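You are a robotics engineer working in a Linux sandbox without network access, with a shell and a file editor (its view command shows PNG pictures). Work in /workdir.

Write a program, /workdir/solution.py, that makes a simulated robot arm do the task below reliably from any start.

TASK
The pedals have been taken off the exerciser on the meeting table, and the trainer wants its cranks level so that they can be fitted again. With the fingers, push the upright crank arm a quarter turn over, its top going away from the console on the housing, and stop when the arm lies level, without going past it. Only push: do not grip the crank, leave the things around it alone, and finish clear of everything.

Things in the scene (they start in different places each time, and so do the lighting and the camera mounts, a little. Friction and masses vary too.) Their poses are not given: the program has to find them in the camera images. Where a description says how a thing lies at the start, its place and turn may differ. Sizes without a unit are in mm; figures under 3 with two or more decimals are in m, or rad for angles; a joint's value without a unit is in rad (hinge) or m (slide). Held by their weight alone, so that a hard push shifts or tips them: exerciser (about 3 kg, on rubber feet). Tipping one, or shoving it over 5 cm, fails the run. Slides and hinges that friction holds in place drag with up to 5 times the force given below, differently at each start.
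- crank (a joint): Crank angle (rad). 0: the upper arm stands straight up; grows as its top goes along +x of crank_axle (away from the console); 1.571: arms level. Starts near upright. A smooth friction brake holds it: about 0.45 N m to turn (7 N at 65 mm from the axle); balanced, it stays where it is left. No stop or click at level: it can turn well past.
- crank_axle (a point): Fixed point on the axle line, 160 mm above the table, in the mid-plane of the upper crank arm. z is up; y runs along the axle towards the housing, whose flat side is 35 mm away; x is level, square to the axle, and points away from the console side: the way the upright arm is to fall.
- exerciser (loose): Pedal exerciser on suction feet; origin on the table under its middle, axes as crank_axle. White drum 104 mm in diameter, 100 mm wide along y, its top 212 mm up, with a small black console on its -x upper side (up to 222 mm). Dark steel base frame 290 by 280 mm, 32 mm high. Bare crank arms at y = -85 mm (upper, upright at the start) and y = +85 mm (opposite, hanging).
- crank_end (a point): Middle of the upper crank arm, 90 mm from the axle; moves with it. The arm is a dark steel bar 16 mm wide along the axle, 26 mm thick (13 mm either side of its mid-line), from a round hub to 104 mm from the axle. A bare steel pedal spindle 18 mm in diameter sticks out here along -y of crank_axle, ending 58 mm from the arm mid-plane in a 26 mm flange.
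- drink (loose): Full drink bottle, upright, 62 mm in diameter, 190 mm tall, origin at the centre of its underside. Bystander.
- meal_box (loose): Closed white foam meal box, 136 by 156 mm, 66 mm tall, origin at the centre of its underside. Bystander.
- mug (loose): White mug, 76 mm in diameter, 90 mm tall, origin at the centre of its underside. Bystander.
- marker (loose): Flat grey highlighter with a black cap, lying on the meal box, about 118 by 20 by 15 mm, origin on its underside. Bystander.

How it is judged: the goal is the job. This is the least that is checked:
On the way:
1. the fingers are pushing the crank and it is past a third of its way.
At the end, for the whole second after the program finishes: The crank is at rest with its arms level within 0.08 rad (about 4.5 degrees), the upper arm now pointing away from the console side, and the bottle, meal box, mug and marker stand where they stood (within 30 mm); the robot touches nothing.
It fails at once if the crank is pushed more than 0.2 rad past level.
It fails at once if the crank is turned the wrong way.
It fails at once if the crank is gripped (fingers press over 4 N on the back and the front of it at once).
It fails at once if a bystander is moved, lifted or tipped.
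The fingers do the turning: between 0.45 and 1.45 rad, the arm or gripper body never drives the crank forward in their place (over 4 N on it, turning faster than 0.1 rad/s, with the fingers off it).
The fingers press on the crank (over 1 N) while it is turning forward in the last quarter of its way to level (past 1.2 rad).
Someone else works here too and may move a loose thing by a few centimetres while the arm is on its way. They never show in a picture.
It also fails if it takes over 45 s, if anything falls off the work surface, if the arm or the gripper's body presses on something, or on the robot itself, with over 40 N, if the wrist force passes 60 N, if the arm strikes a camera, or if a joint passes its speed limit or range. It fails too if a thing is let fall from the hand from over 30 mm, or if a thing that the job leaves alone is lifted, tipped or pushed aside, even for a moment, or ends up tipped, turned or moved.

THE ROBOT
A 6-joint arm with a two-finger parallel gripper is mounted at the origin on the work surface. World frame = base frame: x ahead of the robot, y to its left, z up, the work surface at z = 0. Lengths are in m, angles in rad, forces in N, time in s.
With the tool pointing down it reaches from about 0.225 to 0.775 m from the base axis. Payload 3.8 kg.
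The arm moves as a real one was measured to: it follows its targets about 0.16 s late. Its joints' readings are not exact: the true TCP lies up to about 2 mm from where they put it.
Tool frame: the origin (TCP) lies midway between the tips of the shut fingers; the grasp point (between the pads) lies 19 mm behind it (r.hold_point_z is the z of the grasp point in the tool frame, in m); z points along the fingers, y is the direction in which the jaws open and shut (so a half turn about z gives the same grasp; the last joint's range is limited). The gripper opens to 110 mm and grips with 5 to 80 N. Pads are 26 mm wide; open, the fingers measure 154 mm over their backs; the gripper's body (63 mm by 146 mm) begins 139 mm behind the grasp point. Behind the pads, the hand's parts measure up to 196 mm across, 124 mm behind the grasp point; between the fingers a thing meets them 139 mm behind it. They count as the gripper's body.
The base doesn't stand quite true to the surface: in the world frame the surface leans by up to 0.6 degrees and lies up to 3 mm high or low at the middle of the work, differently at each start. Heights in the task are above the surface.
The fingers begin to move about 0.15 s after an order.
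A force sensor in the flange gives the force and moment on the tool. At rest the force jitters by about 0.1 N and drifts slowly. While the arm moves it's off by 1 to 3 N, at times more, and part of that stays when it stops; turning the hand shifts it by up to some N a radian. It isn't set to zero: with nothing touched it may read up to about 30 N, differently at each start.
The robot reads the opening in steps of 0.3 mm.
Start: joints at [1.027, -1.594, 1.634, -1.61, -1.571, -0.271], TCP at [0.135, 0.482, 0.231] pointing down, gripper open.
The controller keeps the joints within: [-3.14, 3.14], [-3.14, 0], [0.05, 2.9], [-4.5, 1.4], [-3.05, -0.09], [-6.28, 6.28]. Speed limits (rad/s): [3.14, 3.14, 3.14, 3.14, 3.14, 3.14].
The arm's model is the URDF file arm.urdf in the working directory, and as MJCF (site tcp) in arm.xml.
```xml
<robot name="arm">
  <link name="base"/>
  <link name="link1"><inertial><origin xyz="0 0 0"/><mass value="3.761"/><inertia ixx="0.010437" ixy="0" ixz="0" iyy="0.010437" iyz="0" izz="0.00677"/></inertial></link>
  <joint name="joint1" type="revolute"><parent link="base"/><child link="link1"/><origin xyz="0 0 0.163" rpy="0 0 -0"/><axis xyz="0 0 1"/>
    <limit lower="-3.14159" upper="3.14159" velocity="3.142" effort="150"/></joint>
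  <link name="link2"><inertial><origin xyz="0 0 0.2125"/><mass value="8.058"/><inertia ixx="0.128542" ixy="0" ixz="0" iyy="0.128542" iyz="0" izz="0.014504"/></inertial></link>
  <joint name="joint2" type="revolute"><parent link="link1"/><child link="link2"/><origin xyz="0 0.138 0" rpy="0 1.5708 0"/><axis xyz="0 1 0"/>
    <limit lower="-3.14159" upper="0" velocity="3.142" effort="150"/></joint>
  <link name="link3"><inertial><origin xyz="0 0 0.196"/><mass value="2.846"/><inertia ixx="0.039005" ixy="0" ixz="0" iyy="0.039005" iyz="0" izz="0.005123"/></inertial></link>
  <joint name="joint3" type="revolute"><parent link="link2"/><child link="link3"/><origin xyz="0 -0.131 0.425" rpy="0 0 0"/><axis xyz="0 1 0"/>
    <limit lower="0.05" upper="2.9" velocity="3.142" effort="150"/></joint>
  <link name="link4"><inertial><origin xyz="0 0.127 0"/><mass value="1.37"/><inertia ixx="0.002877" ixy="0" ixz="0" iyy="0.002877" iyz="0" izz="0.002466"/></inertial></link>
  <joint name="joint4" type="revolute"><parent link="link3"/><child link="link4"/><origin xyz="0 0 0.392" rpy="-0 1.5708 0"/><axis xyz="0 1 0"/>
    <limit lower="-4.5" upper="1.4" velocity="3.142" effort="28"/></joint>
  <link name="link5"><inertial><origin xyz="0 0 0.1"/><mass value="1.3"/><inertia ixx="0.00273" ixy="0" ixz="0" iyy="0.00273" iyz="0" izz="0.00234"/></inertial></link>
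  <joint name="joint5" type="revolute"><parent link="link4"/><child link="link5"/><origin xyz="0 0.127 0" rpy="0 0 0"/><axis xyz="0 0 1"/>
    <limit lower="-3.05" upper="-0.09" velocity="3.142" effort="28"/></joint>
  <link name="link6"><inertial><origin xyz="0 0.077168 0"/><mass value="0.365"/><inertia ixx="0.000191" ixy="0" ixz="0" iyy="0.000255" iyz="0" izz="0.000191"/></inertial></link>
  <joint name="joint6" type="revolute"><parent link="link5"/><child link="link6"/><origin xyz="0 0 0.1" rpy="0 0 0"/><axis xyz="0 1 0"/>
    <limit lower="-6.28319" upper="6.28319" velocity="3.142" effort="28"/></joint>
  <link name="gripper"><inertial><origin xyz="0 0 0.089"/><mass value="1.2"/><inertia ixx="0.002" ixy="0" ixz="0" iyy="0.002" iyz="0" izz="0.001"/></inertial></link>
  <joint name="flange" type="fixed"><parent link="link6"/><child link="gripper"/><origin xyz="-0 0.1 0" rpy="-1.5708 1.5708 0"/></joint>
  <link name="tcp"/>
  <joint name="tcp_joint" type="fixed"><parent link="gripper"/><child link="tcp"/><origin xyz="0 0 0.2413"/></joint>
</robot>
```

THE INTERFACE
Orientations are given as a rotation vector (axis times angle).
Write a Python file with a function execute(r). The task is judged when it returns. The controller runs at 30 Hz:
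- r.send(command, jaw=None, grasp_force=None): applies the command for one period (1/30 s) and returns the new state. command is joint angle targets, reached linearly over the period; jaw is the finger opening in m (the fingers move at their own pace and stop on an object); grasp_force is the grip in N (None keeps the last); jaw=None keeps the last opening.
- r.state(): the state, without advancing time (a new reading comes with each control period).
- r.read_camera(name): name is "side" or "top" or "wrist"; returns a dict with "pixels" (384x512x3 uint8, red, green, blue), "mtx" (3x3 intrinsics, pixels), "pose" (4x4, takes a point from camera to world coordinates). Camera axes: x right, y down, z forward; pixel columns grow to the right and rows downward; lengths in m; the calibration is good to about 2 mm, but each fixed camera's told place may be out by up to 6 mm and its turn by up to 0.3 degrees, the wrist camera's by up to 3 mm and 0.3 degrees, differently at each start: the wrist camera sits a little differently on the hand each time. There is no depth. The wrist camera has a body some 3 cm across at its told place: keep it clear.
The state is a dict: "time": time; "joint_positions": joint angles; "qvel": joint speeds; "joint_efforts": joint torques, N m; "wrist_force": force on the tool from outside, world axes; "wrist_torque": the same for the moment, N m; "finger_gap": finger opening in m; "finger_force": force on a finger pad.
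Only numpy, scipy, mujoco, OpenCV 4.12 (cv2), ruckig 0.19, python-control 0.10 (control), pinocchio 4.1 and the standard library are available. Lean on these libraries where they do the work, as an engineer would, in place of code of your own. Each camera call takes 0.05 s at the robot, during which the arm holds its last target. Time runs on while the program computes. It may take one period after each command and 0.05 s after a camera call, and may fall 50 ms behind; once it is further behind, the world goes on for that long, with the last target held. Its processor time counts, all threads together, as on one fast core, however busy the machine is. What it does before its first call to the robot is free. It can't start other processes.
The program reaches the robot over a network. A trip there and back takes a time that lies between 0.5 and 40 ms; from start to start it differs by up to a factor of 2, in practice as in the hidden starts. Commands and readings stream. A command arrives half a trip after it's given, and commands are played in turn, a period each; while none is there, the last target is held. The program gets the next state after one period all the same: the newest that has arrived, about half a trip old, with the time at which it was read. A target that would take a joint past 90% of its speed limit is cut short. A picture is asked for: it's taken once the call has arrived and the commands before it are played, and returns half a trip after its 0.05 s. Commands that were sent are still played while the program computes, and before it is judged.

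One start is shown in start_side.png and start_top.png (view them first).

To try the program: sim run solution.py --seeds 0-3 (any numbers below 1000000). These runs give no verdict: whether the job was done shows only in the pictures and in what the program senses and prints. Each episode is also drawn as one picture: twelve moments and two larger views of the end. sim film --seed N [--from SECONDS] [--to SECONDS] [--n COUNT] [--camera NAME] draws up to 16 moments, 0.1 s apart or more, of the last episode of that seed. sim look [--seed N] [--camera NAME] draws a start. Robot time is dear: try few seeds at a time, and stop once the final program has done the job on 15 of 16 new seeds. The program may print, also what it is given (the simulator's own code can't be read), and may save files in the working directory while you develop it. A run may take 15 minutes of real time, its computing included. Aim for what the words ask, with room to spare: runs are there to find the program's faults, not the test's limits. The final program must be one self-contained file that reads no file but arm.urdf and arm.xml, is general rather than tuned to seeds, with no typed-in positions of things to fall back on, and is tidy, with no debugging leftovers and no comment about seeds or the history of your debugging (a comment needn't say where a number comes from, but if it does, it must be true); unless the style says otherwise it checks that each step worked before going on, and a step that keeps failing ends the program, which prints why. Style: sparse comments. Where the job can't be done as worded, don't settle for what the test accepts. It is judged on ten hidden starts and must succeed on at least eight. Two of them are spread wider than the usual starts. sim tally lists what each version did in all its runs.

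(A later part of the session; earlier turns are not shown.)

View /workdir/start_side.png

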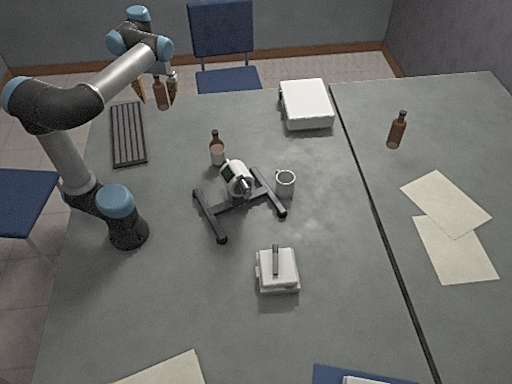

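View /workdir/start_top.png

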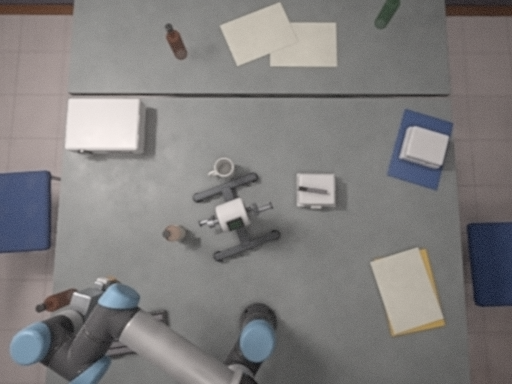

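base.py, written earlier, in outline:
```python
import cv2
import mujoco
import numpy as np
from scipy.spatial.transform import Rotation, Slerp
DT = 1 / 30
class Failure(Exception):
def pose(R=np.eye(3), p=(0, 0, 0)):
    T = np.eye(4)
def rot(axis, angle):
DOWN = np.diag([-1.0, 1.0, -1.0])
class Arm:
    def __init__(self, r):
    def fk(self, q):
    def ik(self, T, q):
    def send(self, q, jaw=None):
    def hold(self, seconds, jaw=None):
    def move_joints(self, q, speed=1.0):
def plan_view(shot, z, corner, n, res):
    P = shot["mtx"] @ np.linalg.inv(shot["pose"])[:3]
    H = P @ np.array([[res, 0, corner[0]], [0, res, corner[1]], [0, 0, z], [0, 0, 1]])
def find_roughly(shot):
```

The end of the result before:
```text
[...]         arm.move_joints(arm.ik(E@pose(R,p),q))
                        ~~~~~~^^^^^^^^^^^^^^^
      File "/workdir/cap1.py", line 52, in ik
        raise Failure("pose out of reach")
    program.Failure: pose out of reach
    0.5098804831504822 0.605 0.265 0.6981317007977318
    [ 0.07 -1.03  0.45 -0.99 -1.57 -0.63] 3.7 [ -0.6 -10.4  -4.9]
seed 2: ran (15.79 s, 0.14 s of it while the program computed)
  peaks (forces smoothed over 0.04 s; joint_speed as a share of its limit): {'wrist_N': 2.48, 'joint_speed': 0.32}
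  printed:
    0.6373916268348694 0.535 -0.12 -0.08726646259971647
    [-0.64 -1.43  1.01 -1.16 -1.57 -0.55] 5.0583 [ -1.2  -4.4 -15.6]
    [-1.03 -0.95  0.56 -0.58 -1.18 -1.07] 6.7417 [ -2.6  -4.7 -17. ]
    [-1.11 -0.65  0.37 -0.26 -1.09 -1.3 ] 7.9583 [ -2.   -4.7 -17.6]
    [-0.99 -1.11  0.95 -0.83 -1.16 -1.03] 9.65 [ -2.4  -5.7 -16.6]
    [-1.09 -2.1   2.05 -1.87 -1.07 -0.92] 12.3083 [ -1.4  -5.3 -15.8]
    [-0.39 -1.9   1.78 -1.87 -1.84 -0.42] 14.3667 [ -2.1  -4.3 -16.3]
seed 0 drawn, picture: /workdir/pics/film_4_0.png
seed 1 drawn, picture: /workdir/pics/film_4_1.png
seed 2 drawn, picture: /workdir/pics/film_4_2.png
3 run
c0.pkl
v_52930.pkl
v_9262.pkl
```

```bash
cd /workdir; cat > t3.py <<'E'
import pickle,cv2,numpy as np,sys
o=pickle.load(open(sys.argv[1],'rb'))
ims=[cv2.resize(v['pixels'],None,fx=1.4,fy=1.4,interpolation=cv2.INTER_CUBIC) for v in o['views']]
cv2.imwrite(sys.argv[2],np.vstack([np.hstack(ims[:3]),np.hstack(ims[3:])])[...,::-1])
E
python t3.py data/v_52930.pkl m.png;python t3.py data/v_9262.pkl w.png
```

View /workdir/m.png

View /workdir/w.png

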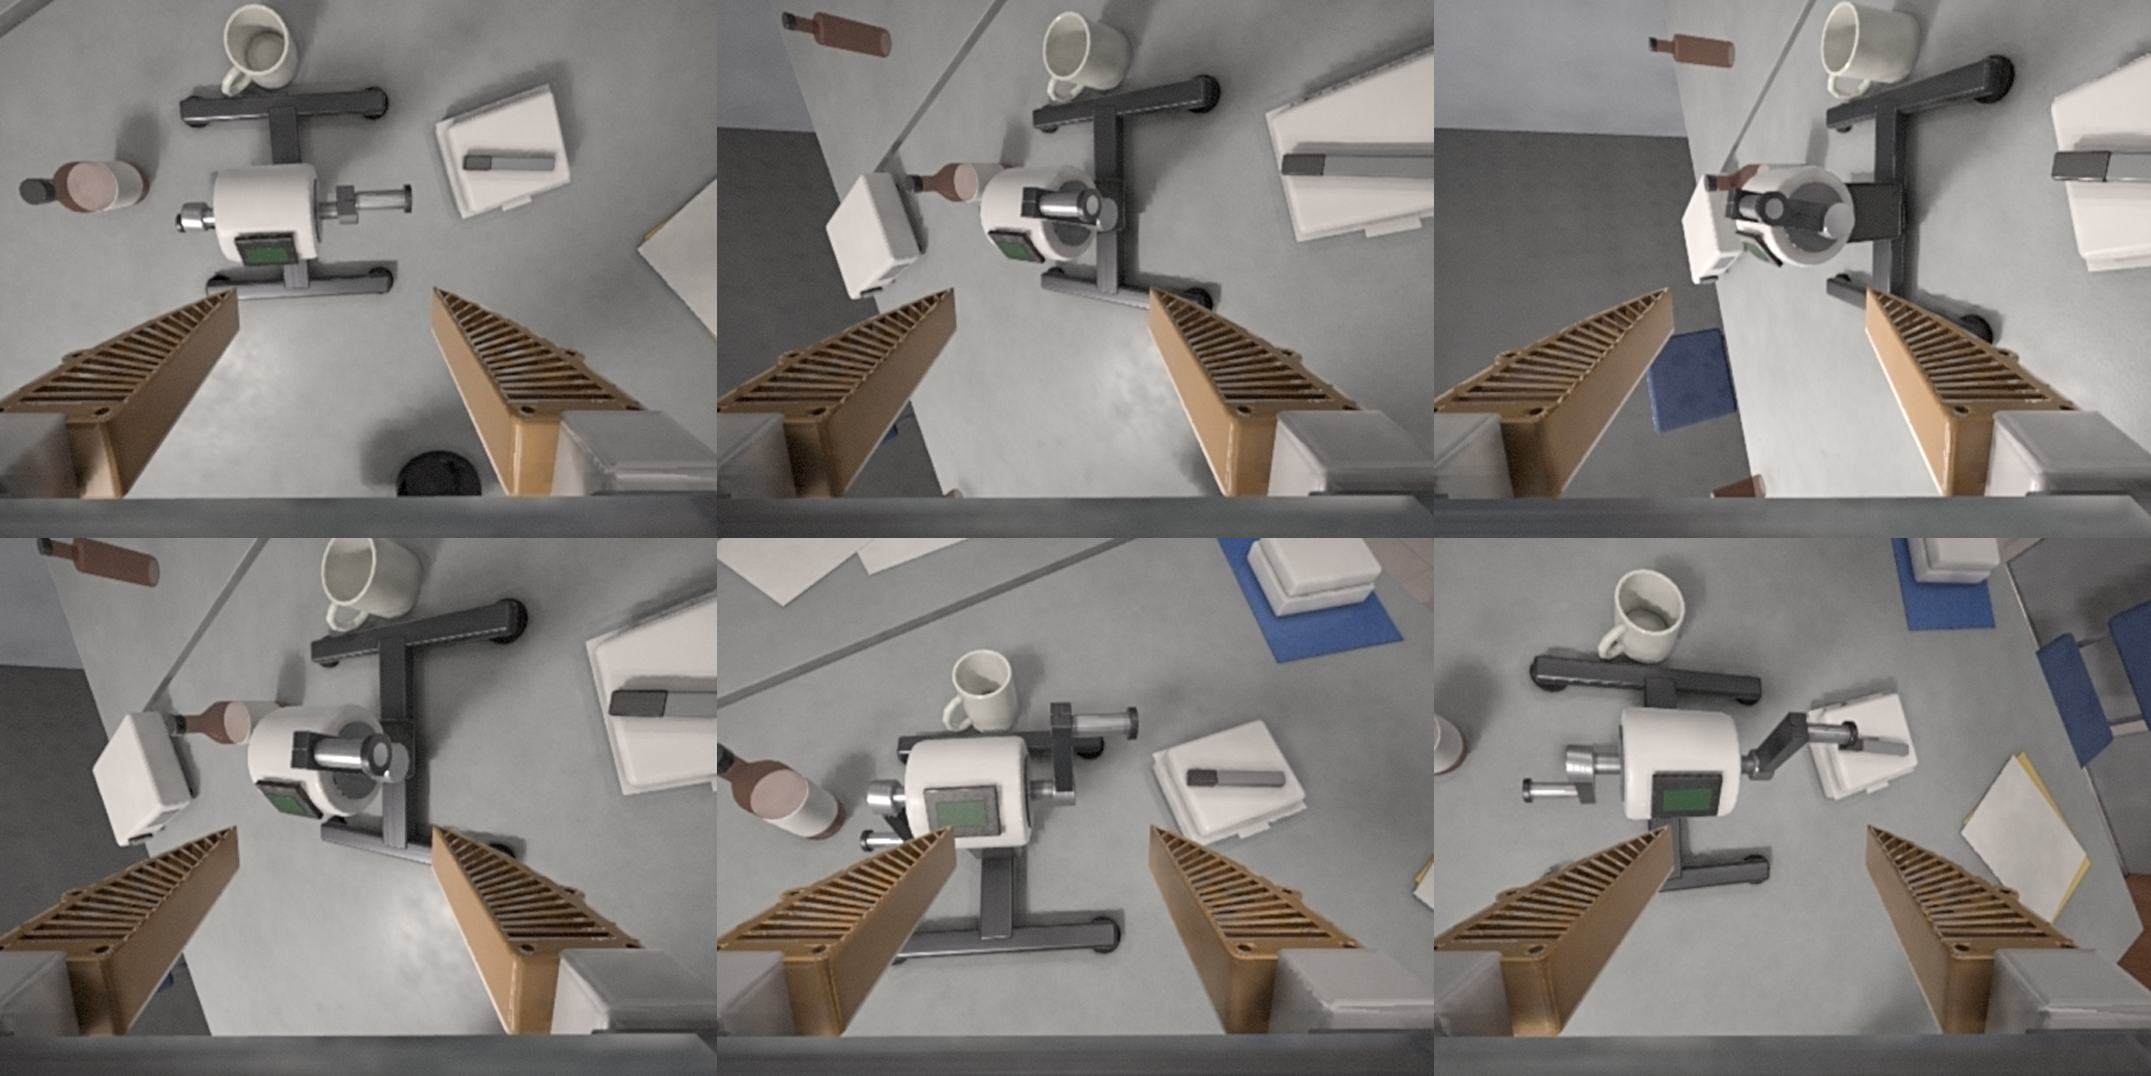

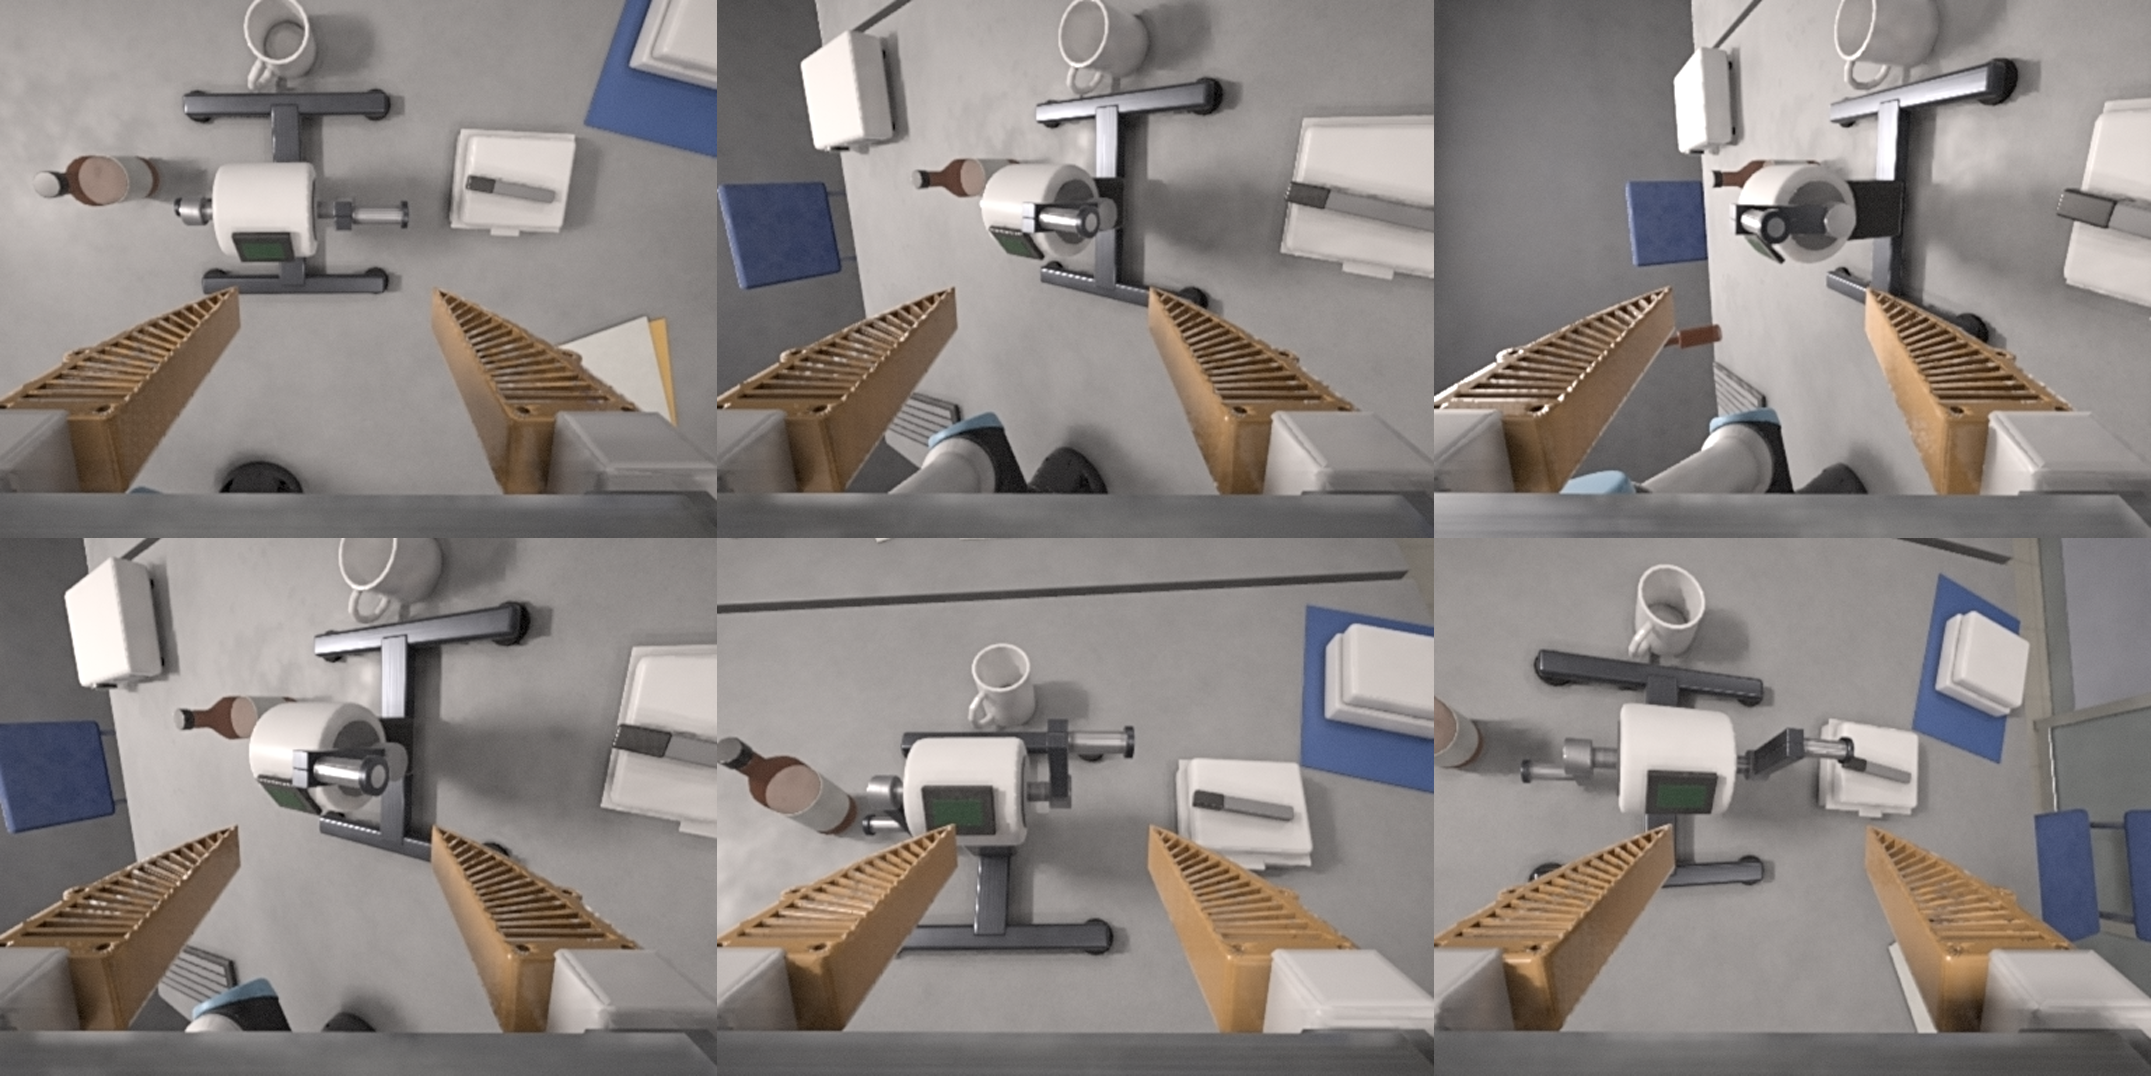

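```bash
cd /workdir; cat > vis.py <<'E'
from base import *
from scipy.ndimage import map_coordinates
from scipy.optimize import least_squares

AXLE_Z = 0.160
ARM_Y = -0.085
DARK, TABLE, WHITE, SHINY = 0, 1, 2, np.nan
ALONG_Y = rot("x", np.pi / 2)
D = dict(bx=0.13, bw=0.015, bl=0.14, bz0=0.008, fr=0.02, fy=0.125, fh=0.008, sw=0.02, sz=0.032, pw=0.03, pl=0.02,
         dr=0.052, dl=0.042, dr2=0.044, disk=0.036, ca=0.7, cr=0.052, cw=0.02, cl=0.028, ct=0.005, hr=0.018, hl=0.011, ft=0.003)

def parts(D):
    g = type("g", (), D)
    P = []
    def box(tone, p, half, R=np.eye(3), turns=False): P.append(("box", tone, np.array(p, float), R, np.array(half), turns))
    def cyl(tone, p, r, h, R=ALONG_Y, turns=False): P.append(("cylinder", tone, np.array(p, float), R, np.array([r, h, 0]), turns))
    for s in (-1, 1):
        box(DARK, (s * g.bx, 0, (0.032 + g.bz0) / 2 - AXLE_Z), (g.bw, g.bl, (0.032 - g.bz0) / 2))
        for t in (-1, 1):
            cyl(DARK, (s * g.bx, t * g.fy, g.fh / 2 - AXLE_Z), g.fr, g.fh / 2, np.eye(3))
        box(DARK, (0, s * ARM_Y, s * 0.052), (0.013, 0.008, 0.052), turns=True)
        cyl(SHINY, (0, s * ARM_Y, 0), g.hr, g.hl)
        cyl(SHINY, (0, s * (ARM_Y - 0.03), s * 0.09), 0.009, 0.023, turns=True)
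        cyl(DARK, (0, s * (ARM_Y - 0.058 + g.ft), s * 0.09), 0.013, g.ft, turns=True)
    box(DARK, (0, 0, (g.sz + g.bz0) / 2 - AXLE_Z), (g.bx, g.sw, (g.sz - g.bz0) / 2))
    box(DARK, (0, 0, -0.085), (g.pw, g.pl, 0.045))
    cyl(WHITE, (0, 0, 0), g.dr, g.dl)
    cyl(WHITE, (0, 0, 0), g.dr2, 0.05)
    cyl(DARK, (0, 0, 0), g.disk, 0.051)
    cyl(SHINY, (0, 0, 0), 0.01, 0.085)
    box(DARK, rot("y", -g.ca) @ (0, 0, g.cr), (g.cw, g.cl, g.ct), rot("y", -g.ca))
    return P

def body_pose(x):
    return pose(rot("z", x[3]) @ rot("xy", x[5:7]), x[:3])

class Model:
    def __init__(self, D=D):
        self.parts = parts(D)
        spec = mujoco.MjSpec()
        crank = spec.worldbody.add_body()
        crank.add_joint(axis=(0, 1, 0))
        self.parts.sort(key=lambda part: part[5])
        for kind, _, p, R, size, turns in self.parts:
            (crank if turns else spec.worldbody).add_geom(type=getattr(mujoco.mjtGeom, "mjGEOM_" + kind.upper()), pos=p, size=size,
                quat=Rotation.from_matrix(R).as_quat(scalar_first=True))
        self.m = spec.compile(); self.d = mujoco.MjData(self.m)
        self.tone = np.array([p[1] for p in self.parts] + [TABLE])
        self.turns = np.array([p[5] for p in self.parts])

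    def candidates(self, eye, angle):
        pts, dirs, owner = [], [], []
        for i, (kind, _, p, R, size, turns) in enumerate(self.parts):
            step = 0.002 if turns else 0.004
            a, b = [], []
            def line(mid, axis):
                half = size[axis] if kind == "box" else size[1]
                t = np.arange(-half + step / 2, half, step)
                a.append(mid + np.outer(t, np.eye(3)[axis])); b.append(np.tile(np.eye(3)[axis], (len(t), 1)))
            if kind == "box":
                for axis in range(3):
                    for signs in ((0, 1, 1), (0, 1, -1), (0, -1, 1), (0, -1, -1)):
                        line(np.roll(signs, axis) * size, axis)
            else:
                e = R.T @ ((rot("y", -angle) @ eye if turns else eye) - p)
                t = np.arange(0, 2 * np.pi, step / size[0])
                for s in (-1, 1):
                    a.append(np.c_[size[0] * np.cos(t), size[0] * np.sin(t), np.full(len(t), s * size[1])])
                    b.append(np.c_[-np.sin(t), np.cos(t), 0 * t])
                    u = np.arctan2(e[1], e[0]) + s * np.arccos(min(1, size[0] / np.hypot(*e[:2])))
                    line(size[0] * np.array([np.cos(u), np.sin(u), 0]), 2)
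            a, b = np.vstack(a), np.vstack(b)
            pts.append(a @ R.T + p); dirs.append(b @ R.T); owner.append(np.full(len(a), i))
        return np.vstack(pts), np.vstack(dirs), np.concatenate(owner)

    def hit(self, eye, pts):
        rays = pts - eye
        rays /= np.linalg.norm(rays, axis=1, keepdims=True)
        geom, dist = np.zeros(len(rays), np.int32), np.zeros(len(rays))
        mujoco.mj_multiRay(self.m, self.d, eye, rays.ravel(), None, 1, -1, geom, dist, None, len(rays), 10)
        return geom

    def edges(self, shot, x):
        eye = (np.linalg.inv(body_pose(x)) @ shot["pose"])[:3, 3].copy()
        self.d.qpos[0] = x[4]
        mujoco.mj_forward(self.m, self.d)
        pts, dirs, owner = self.candidates(eye, x[4])
        turns = self.turns[owner]
        R = rot("y", x[4])
        now = np.where(turns[:, None], pts @ R.T, pts)
        side = np.cross(np.where(turns[:, None], dirs @ R.T, dirs), now - eye)
        side /= np.linalg.norm(side, axis=1, keepdims=True)
        a, b = self.hit(eye, now + 0.0002 * side), self.hit(eye, now - 0.0002 * side)
        far = self.tone[self.hit(eye, now + 0.002 * side)] - self.tone[self.hit(eye, now - 0.002 * side)]
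        contrast = self.tone[a] - self.tone[b]
        keep = ((a == owner) != (b == owner)) & (contrast * far > 0)
        side = side * np.sign(contrast)[:, None]
        uv = project(shot, x, now, False)
        normal = project(shot, x, now + 0.001 * side, False) - uv
        normal /= np.linalg.norm(normal, axis=1, keepdims=True)
        keep &= map_coordinates(shot["free"], uv.T[::-1], order=0) > 0
        return pts[keep], turns[keep], normal[keep], owner[keep]

def project(shot, x, pts, turns):
    pts = np.where(np.reshape(turns, (-1, 1)), pts @ rot("y", x[4]).T, pts)
    P = shot["mtx"] @ (np.linalg.inv(shot["pose"]) @ body_pose(x))[:3]
    h = pts @ P[:, :3].T + P[:, 3]
    return h[:, :2] / h[:, 2:]

def prepare(shot):
    rgb = shot["pixels"].astype(np.float32)
    shot["grey"] = np.sqrt(cv2.GaussianBlur(rgb.mean(2), (0, 0), 0.6))
    fingers = np.uint8((rgb[..., 0] > 1.25 * rgb[..., 2] + 12) & (rgb[..., 1] > 1.1 * rgb[..., 2] + 5))
    fingers[:190] = 0; fingers[290:] = 1
    fingers = cv2.morphologyEx(fingers, cv2.MORPH_CLOSE, np.ones((9, 9), np.uint8))
    shot["free"] = 1 - cv2.dilate(fingers, np.ones((7, 7), np.uint8))
    return shot

def match(shot, uv, normal, reach):
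    t = np.arange(-reach - 1.5, reach + 1.6, 0.5)
    line = uv[:, None] + t[:, None] * normal[:, None]
    g = map_coordinates(shot["grey"], [line[..., 1], line[..., 0]], order=1, mode="nearest")
    slope = g[:, 4:] - g[:, :-4]
    t = t[2:-2]
    k = 1 + np.argmax((slope * (1 - 0.4 * (t / reach) ** 2))[:, 1:-1], axis=1)
    lo, mid, hi = (slope[np.arange(len(k)), k + j] for j in (-1, 0, 1))
    shift = t[k] + 0.5 * np.clip((hi - lo) / (2 * np.maximum(2 * mid - lo - hi, 1e-6)), -1, 1)
    return uv + shift[:, None] * normal, np.clip(mid / 1.5 - 0.2, 0, 1)

def draw(model, shot, x, k=3, box=None):
    im = cv2.resize(shot["pixels"], None, fx=k, fy=k, interpolation=cv2.INTER_CUBIC)
    pts, turns, n, _ = model.edges(shot, x)
    uv = project(shot, x, pts, turns)
    for u, t in zip(uv, turns):
        cv2.circle(im, tuple(np.int32(np.round(((u + 0.5) * k - 0.5) * 16))), 14, (255, 0, 0) if t else (0, 255, 0), -1, cv2.LINE_AA, 4)
    if box: im = im[box[1] * k:box[3] * k, box[0] * k:box[2] * k]
    return im

def refine(model, shots, x, reaches=(8, 5, 3, 2, 2)):
    for reach in reaches:
        obs = []
        for s in shots:
            pts, turns, n, _ = model.edges(s, x)
            obs.append((s, pts, turns, n, *match(s, project(s, x, pts, turns), n, reach)))
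        def res(x):
            return np.concatenate([w * ((project(s, x, p, t) - uv) * n).sum(1) for s, p, t, n, uv, w in obs] + [x[5:7] / 0.003])
        x = least_squares(res, x, loss="cauchy", f_scale=reach / 3, x_scale=[1, 1, 1, 8, 10, 8, 8], max_nfev=6).x
    return x
E
cat > t4.py <<'E'
from vis import *
import pickle,sys,time
np.set_printoptions(precision=4,suppress=True)
o=pickle.load(open(sys.argv[1],'rb'));M=Model()
S=[prepare(v) for v in o['views']];E=o['E']
x=np.array([E[0,3],E[1,3],AXLE_Z,np.arctan2(E[1,0],E[0,0]),float(sys.argv[2]),0,0])
t=time.time();x=refine(M,S,x);print(x,time.time()-t)
ims=[]
for s in S:
    xs=refine(M,[s],x,(3,2,2));print(xs-x)
    ims.append(draw(M,s,xs,3,(110,30,380,320)))
cv2.imwrite('m.png',np.vstack([np.hstack(ims[:3]),np.hstack(ims[3:])])[...,::-1])
E
python -c "import mujoco;print(mujoco.__version__,mujoco.mj_multiRay.__doc__)"; python t4.py data/v_52930.pkl 0.15
```

View /workdir/m.png

```text
3.10.0 mj_multiRay(m: mujoco._structs.MjModel, d: mujoco._structs.MjData, pnt: typing.Annotated[numpy.typing.NDArray[numpy.float64], "[3, 1]"], vec: typing.Annotated[numpy.typing.NDArray[numpy.float64], "[m, 1]"], geomgroup: typing.Annotated[numpy.typing.NDArray[numpy.uint8], "[6, 1]"] | None, flg_static: bool, bodyexclude: typing.SupportsInt | typing.SupportsIndex, geomid: typing.Annotated[numpy.typing.NDArray[numpy.int32], "[m, 1]", "flags.writeable"], dist: typing.Annotated[numpy.typing.NDArray[numpy.float64], "[m, 1]", "flags.writeable"], normal: typing.Annotated[numpy.typing.NDArray[numpy.float64], "[m, 1]", "flags.writeable"] | None, nray: typing.SupportsInt | typing.SupportsIndex, cutoff: typing.SupportsFloat | typing.SupportsIndex) -> None

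Intersect multiple rays emanating from a single point, compute normals if given. Similar semantics to mj_ray, but vec, normal and dist are arrays. Geoms further than cutoff are ignored.

[ 0.5624 -0.0454  0.1615 -0.4768  0.1882  0.007   0.0034] 0.6115384101867676
[ 0.0006 -0.0003  0.0025  0.0016 -0.0061 -0.0064 -0.0025]
[-0.0004  0.0025 -0.0037  0.0015  0.0078 -0.0087  0.0021]
[ 0.001   0.0066 -0.0052  0.0017  0.0099 -0.0195  0.0036]
[-0.0008  0.0013 -0.0024 -0.0012  0.0156 -0.0087 -0.0006]
[-0.0005  0.0002  0.0037  0.0045 -0.0196 -0.0024 -0.0009]
[ 0.001  -0.0006  0.0004  0.0022 -0.0052  0.0153 -0.0063]
/workdir/vis.py:100: RuntimeWarning: invalid value encountered in divide
  normal /= np.linalg.norm(normal, axis=1, keepdims=True)
```

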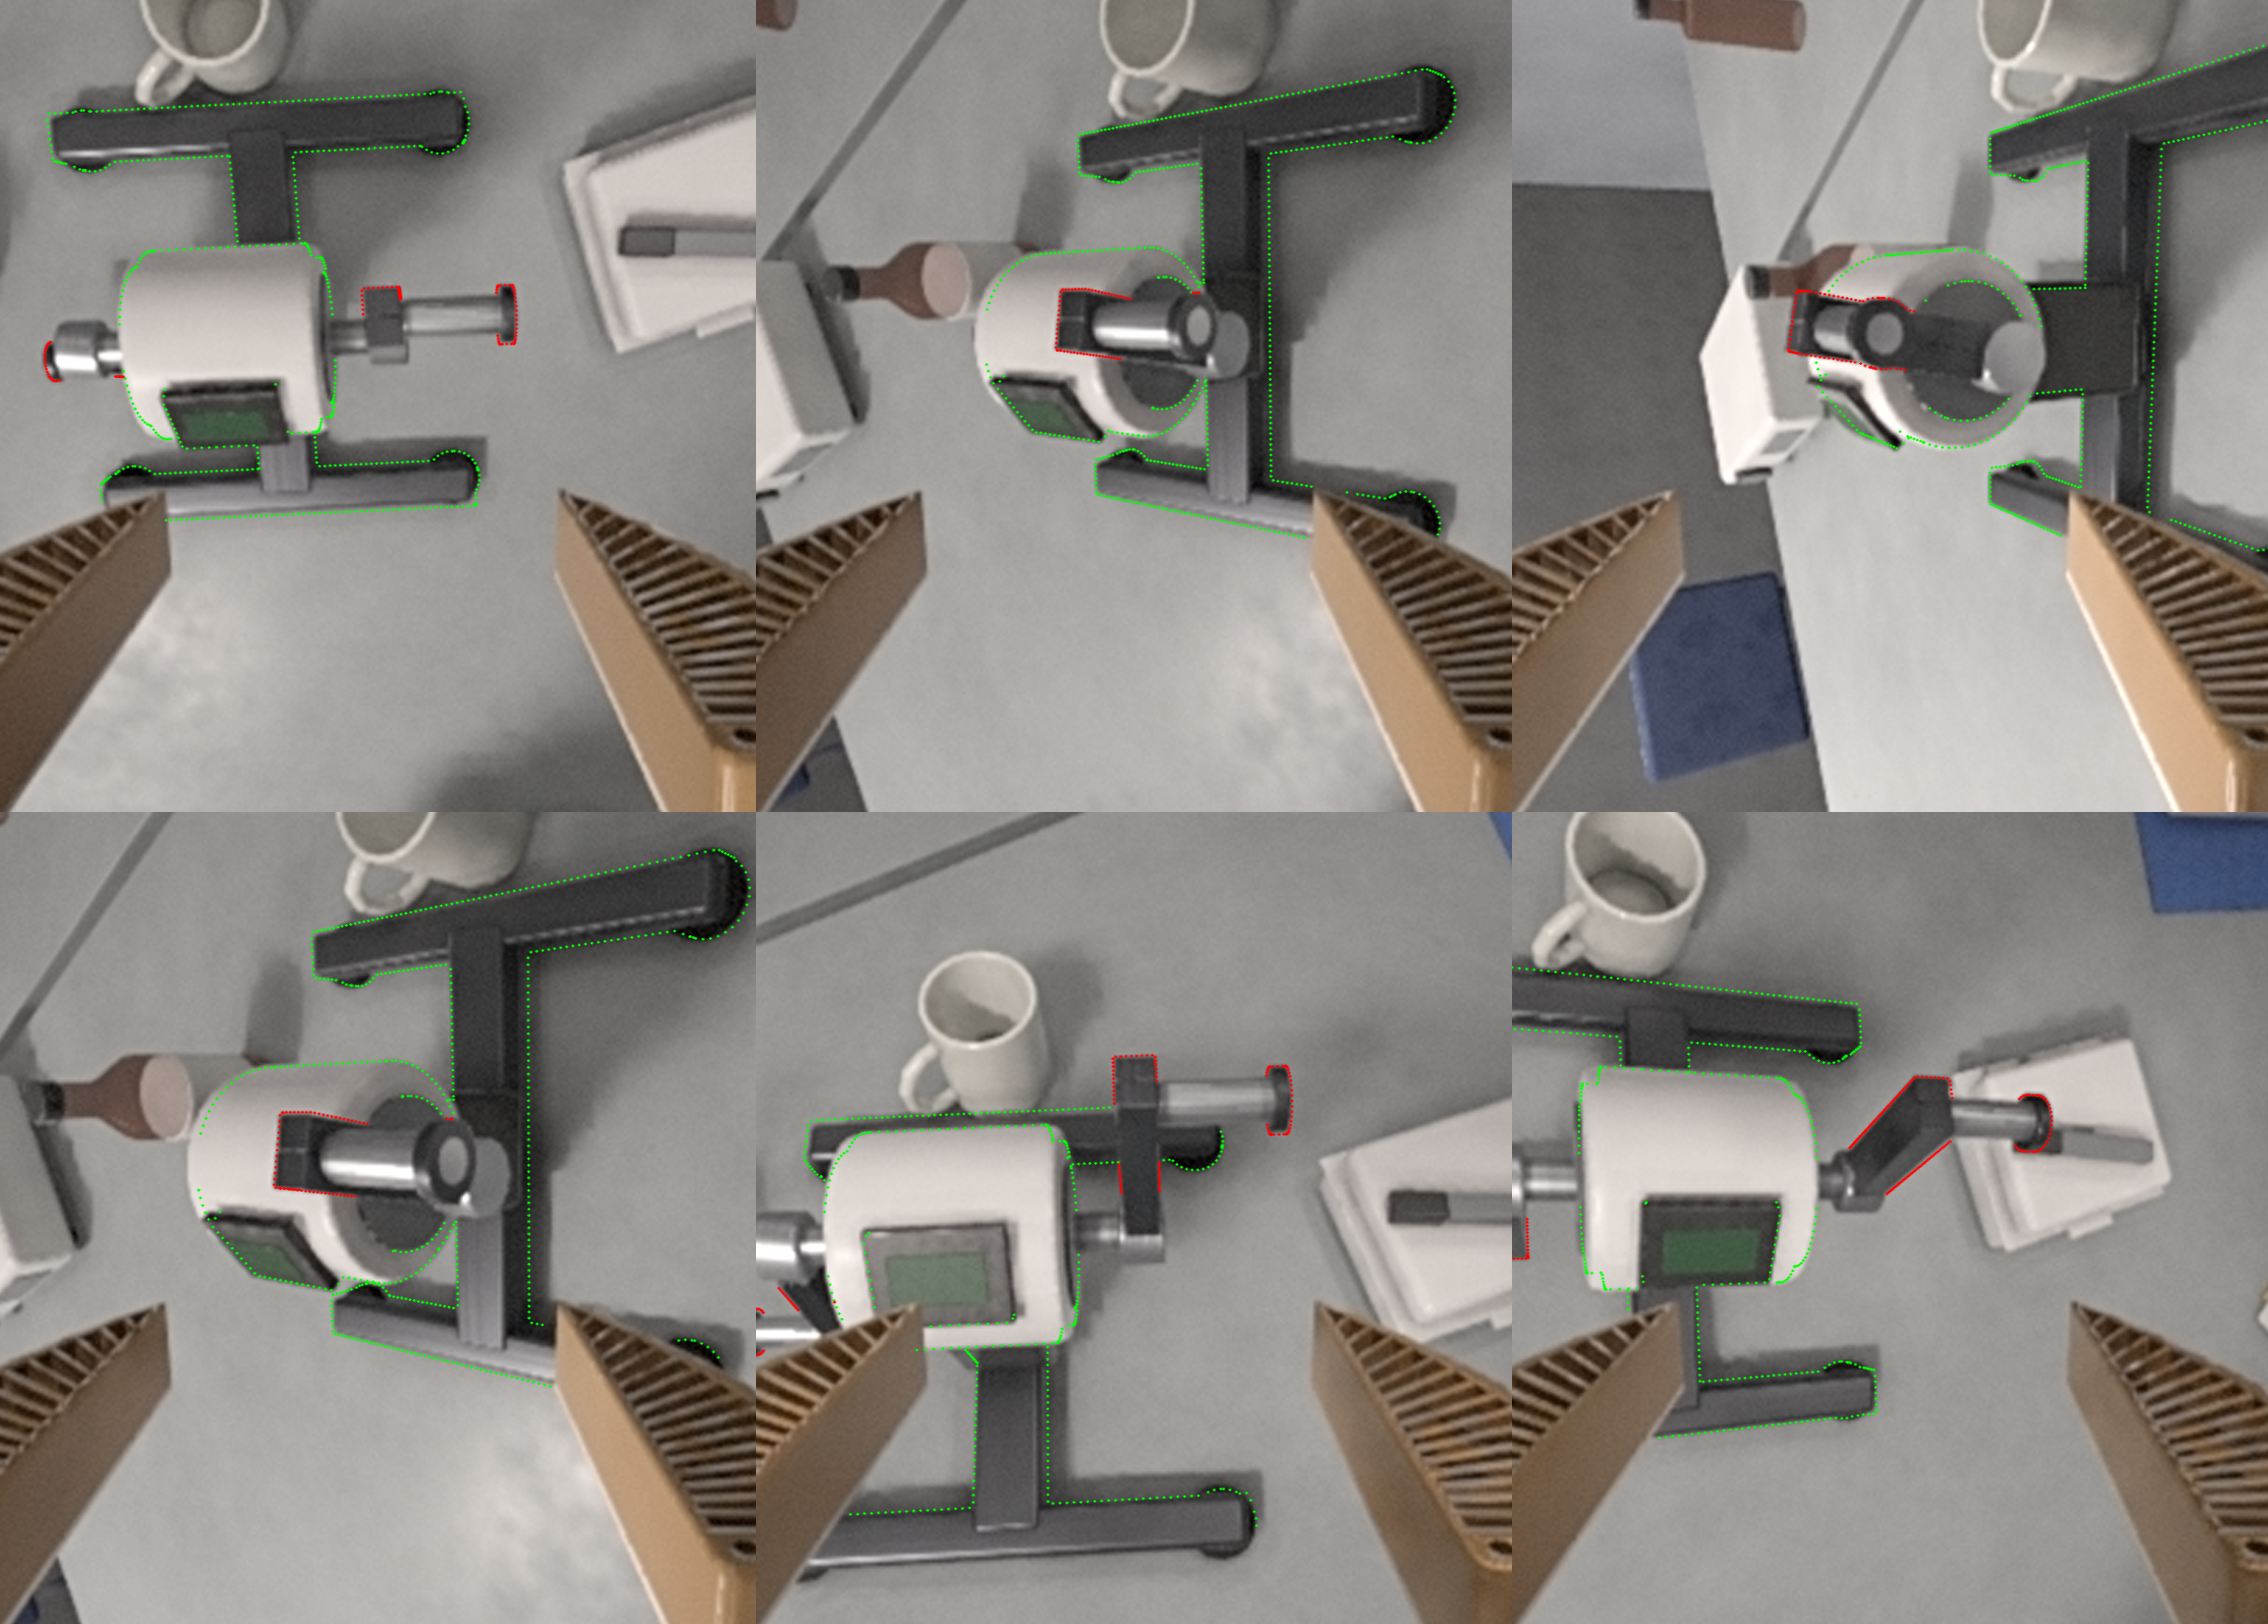

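```bash
cd /workdir; python - <<'E'
s=open('vis.py').read()
s=s.replace('''    P = shot["mtx"] @ (np.linalg.inv(shot["pose"]) @ body_pose(x))[:3]''','''    P = shot["mtx"] @ (np.linalg.inv(shot["pose"] @ pose(rot("xyz", x[10:13]), x[7:10])) @ body_pose(x))[:3]''')
s=s.replace('[x[5:7] / 0.003])','[x[5:] / PRIOR])').replace('x_scale=[1, 1, 1, 8, 10, 8, 8]','x_scale="jac"')
s=s.replace('def body_pose','PRIOR = np.array([0.003] * 2 + [0.001] * 3 + [0.0015] * 3)\ndef body_pose')
s=s.replace('np.sqrt(cv2.GaussianBlur(rgb.mean(2), (0, 0), 0.6))','cv2.GaussianBlur(rgb.mean(2), (0, 0), 0.6)').replace('mid / 1.5 - 0.2','mid / 30 - 0.2')
s=s.replace('normal /= np.linalg.norm(normal, axis=1, keepdims=True)','normal /= np.linalg.norm(normal, axis=1, keepdims=True) + 1e-12')
s=s.replace('''box(DARK, rot("y", -g.ca) @ (0, 0, g.cr), (g.cw, g.cl, g.ct), rot("y", -g.ca))''','''box(DARK, rot("y", -g.ca) @ (g.co, 0, g.cr), (g.cw, g.cl, g.ct), rot("y", -g.ca))''').replace('ft=0.003','ft=0.003, co=0.0, sz0=0.008').replace('(g.sz + g.bz0)','(g.sz + g.sz0)').replace('(g.sz - g.bz0)','(g.sz - g.sz0)')
open('vis.py','w').write(s)
E
cat > cal.py <<'E'
from vis import *
import pickle,sys,time
np.set_printoptions(precision=4,suppress=True,linewidth=160)
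sets=[]
M=Model()
for f,th in (('data/v_52930.pkl',0.18),('data/v_9262.pkl',0.0)):
    o=pickle.load(open(f,'rb'));S=[prepare(v) for v in o['views']];E=o['E']
    x=np.r_[E[0,3],E[1,3],AXLE_Z,np.arctan2(E[1,0],E[0,0]),th,np.zeros(8)]
    sets.append([S,refine(M,S,x)])
keys=[k for k in D if k not in('dr','hr','hl')];D0=np.array([D[k] for k in keys]);d=D0.copy()
sig=np.array([0.1 if k=='ca' else 0.003 for k in keys])
def P(d): return sorted(parts({**D,**dict(zip(keys,d))}),key=lambda p:p[5])
def sz(p): return p[4] if p[0]=='box' else p[4][[0,0,1]]
def arr(ps): return np.array([p[2] for p in ps]),np.array([p[3] for p in ps]),np.array([sz(p) for p in ps])
for it in range(6):
    M=Model({**D,**dict(zip(keys,d))});c,R,z=arr(M.parts);obs=[]
    for j,(S,x) in enumerate(sets):
        for s in S:
            pts,t,n,ow=M.edges(s,x);uv,w=match(s,project(s,x,pts,t),n,3 if it<3 else 2)
            obs.append((j,s,np.einsum('nij,ni->nj',R[ow],pts-c[ow])/z[ow],ow,t,n,uv,w))
    def res(v,raw=False):
        c,R,z=arr(P(v[26:]));r=[]
        for j,s,l,ow,t,n,uv,w in obs:
            p=c[ow]+np.einsum('nij,nj->ni',R[ow],l*z[ow])
            r.append((1 if raw else w)*((project(s,v[13*j:13*j+13],p,t)-uv)*n).sum(1))
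        return np.concatenate(r+([] if raw else [v[5:13]/PRIOR,v[18:26]/PRIOR,(v[26:]-D0)/sig]))
    v=least_squares(res,np.r_[sets[0][1],sets[1][1],d],loss='cauchy',f_scale=0.6,x_scale='jac',max_nfev=10).x
    sets[0][1],sets[1][1],d=v[:13],v[13:26],v[26:]
r=res(v,True);ow=np.concatenate([o[3] for o in obs]);w=np.concatenate([o[7] for o in obs])
for i in np.unique(ow):
    m=(ow==i)&(w>.3)
    if m.any(): print(i,M.parts[i][0],M.parts[i][2],m.sum(),np.median(r[m]).round(2),np.median(abs(r[m])).round(2))
Dn={**D,**dict(zip(keys,d))};print({k:round(float(v),4) for k,v in Dn.items()})
M=Model(Dn)
for S,x in sets:
    print(x)
    for s in S: print('  ',(refine(M,[s],x,(3,2,2))-x)[:7])
S,x=sets[1]
ims=[draw(M,s,x,3,(110,30,380,270)) for s in S]
cv2.imwrite('m.png',np.vstack([np.hstack(ims[:3]),np.hstack(ims[3:])])[...,::-1])
E
python cal.py
```

View /workdir/m.png

```text
0 box [-0.13    0.     -0.1397] 725 0.1 0.39
1 cylinder [-0.13   -0.1254 -0.1544] 232 -0.04 0.25
2 cylinder [-0.13    0.1254 -0.1544] 138 0.31 0.39
4 box [ 0.13    0.     -0.1397] 990 -0.07 0.43
5 cylinder [ 0.13   -0.1254 -0.1544] 330 -0.05 0.28
6 cylinder [ 0.13    0.1254 -0.1544] 256 0.02 0.25
8 box [ 0.      0.     -0.1383] 400 -0.03 0.3
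9 box [ 0.     0.    -0.085] 87 -0.04 0.16
10 cylinder [0. 0. 0.] 716 0.06 0.47
11 cylinder [0. 0. 0.] 208 0.06 0.3
12 cylinder [0. 0. 0.] 223 0.17 0.41
14 box [-0.0339  0.      0.0431] 573 -0.01 0.27
15 box [ 0.     0.085 -0.052] 100 0.49 0.5
17 cylinder [ 0.      0.1408 -0.09  ] 190 0.2 0.31
18 box [ 0.    -0.085  0.052] 679 0.45 0.49
20 cylinder [ 0.     -0.1408  0.09  ] 277 0.07 0.37
{'bx': 0.1299, 'bw': 0.0132, 'bl': 0.1338, 'bz0': 0.0086, 'fr': 0.0209, 'fy': 0.1254, 'fh': 0.0113, 'sw': 0.0187, 'sz': 0.0303, 'pw': 0.034, 'pl': 0.0259, 'dr': 0.052, 'dl': 0.047, 'dr2': 0.0461, 'disk': 0.0362, 'ca': 0.6803, 'cr': 0.0548, 'cw': 0.0218, 'cl': 0.0293, 'ct': 0.0027, 'hr': 0.018, 'hl': 0.011, 'ft': 0.0021, 'co': 0.0008, 'sz0': 0.0131}
[ 0.5622 -0.0428  0.1623 -0.4639  0.1855  0.002  -0.0005 -0.0045  0.0006 -0.0005  0.0001  0.0074 -0.0127]
   [ 0.004  -0.0034  0.0018 -0.0357 -0.009  -0.0005  0.0048]
   [-0.0029 -0.0063 -0.0061 -0.0093  0.0022  0.0012  0.0068]
   [ 0.0104  0.0189  0.0367 -0.0103  0.0139 -0.0015  0.0065]
   [-0.0523 -0.0921 -0.0908 -0.0074  0.0088  0.0001  0.0022]
   [-0.0077 -0.0179 -0.0006 -0.015   0.0056 -0.0008 -0.0022]
   [-0.1995 -0.3473  0.1697 -0.0018 -0.0089 -0.0017  0.0041]
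[ 0.5316 -0.1167  0.1586 -0.0667  0.0622  0.001  -0.0042 -0.004  -0.0011 -0.0024 -0.0008  0.0027 -0.0134]
   [ 0.0001 -0.004  -0.0053 -0.0171  0.001  -0.0014  0.0013]
   [-0.0002  0.0009 -0.0012 -0.0093  0.002  -0.0003  0.0062]
   [-0.0015  0.0024 -0.0032 -0.0067 -0.0135 -0.0055  0.0059]
   [-0.0008  0.0004 -0.0021 -0.0123  0.0074  0.002   0.0051]
   [ 0.0009 -0.0047 -0.049   0.0175 -0.0104 -0.0001  0.0051]
   [-0.0112 -0.0156 -0.0431 -0.0119 -0.0105  0.0016 -0.0023]
```

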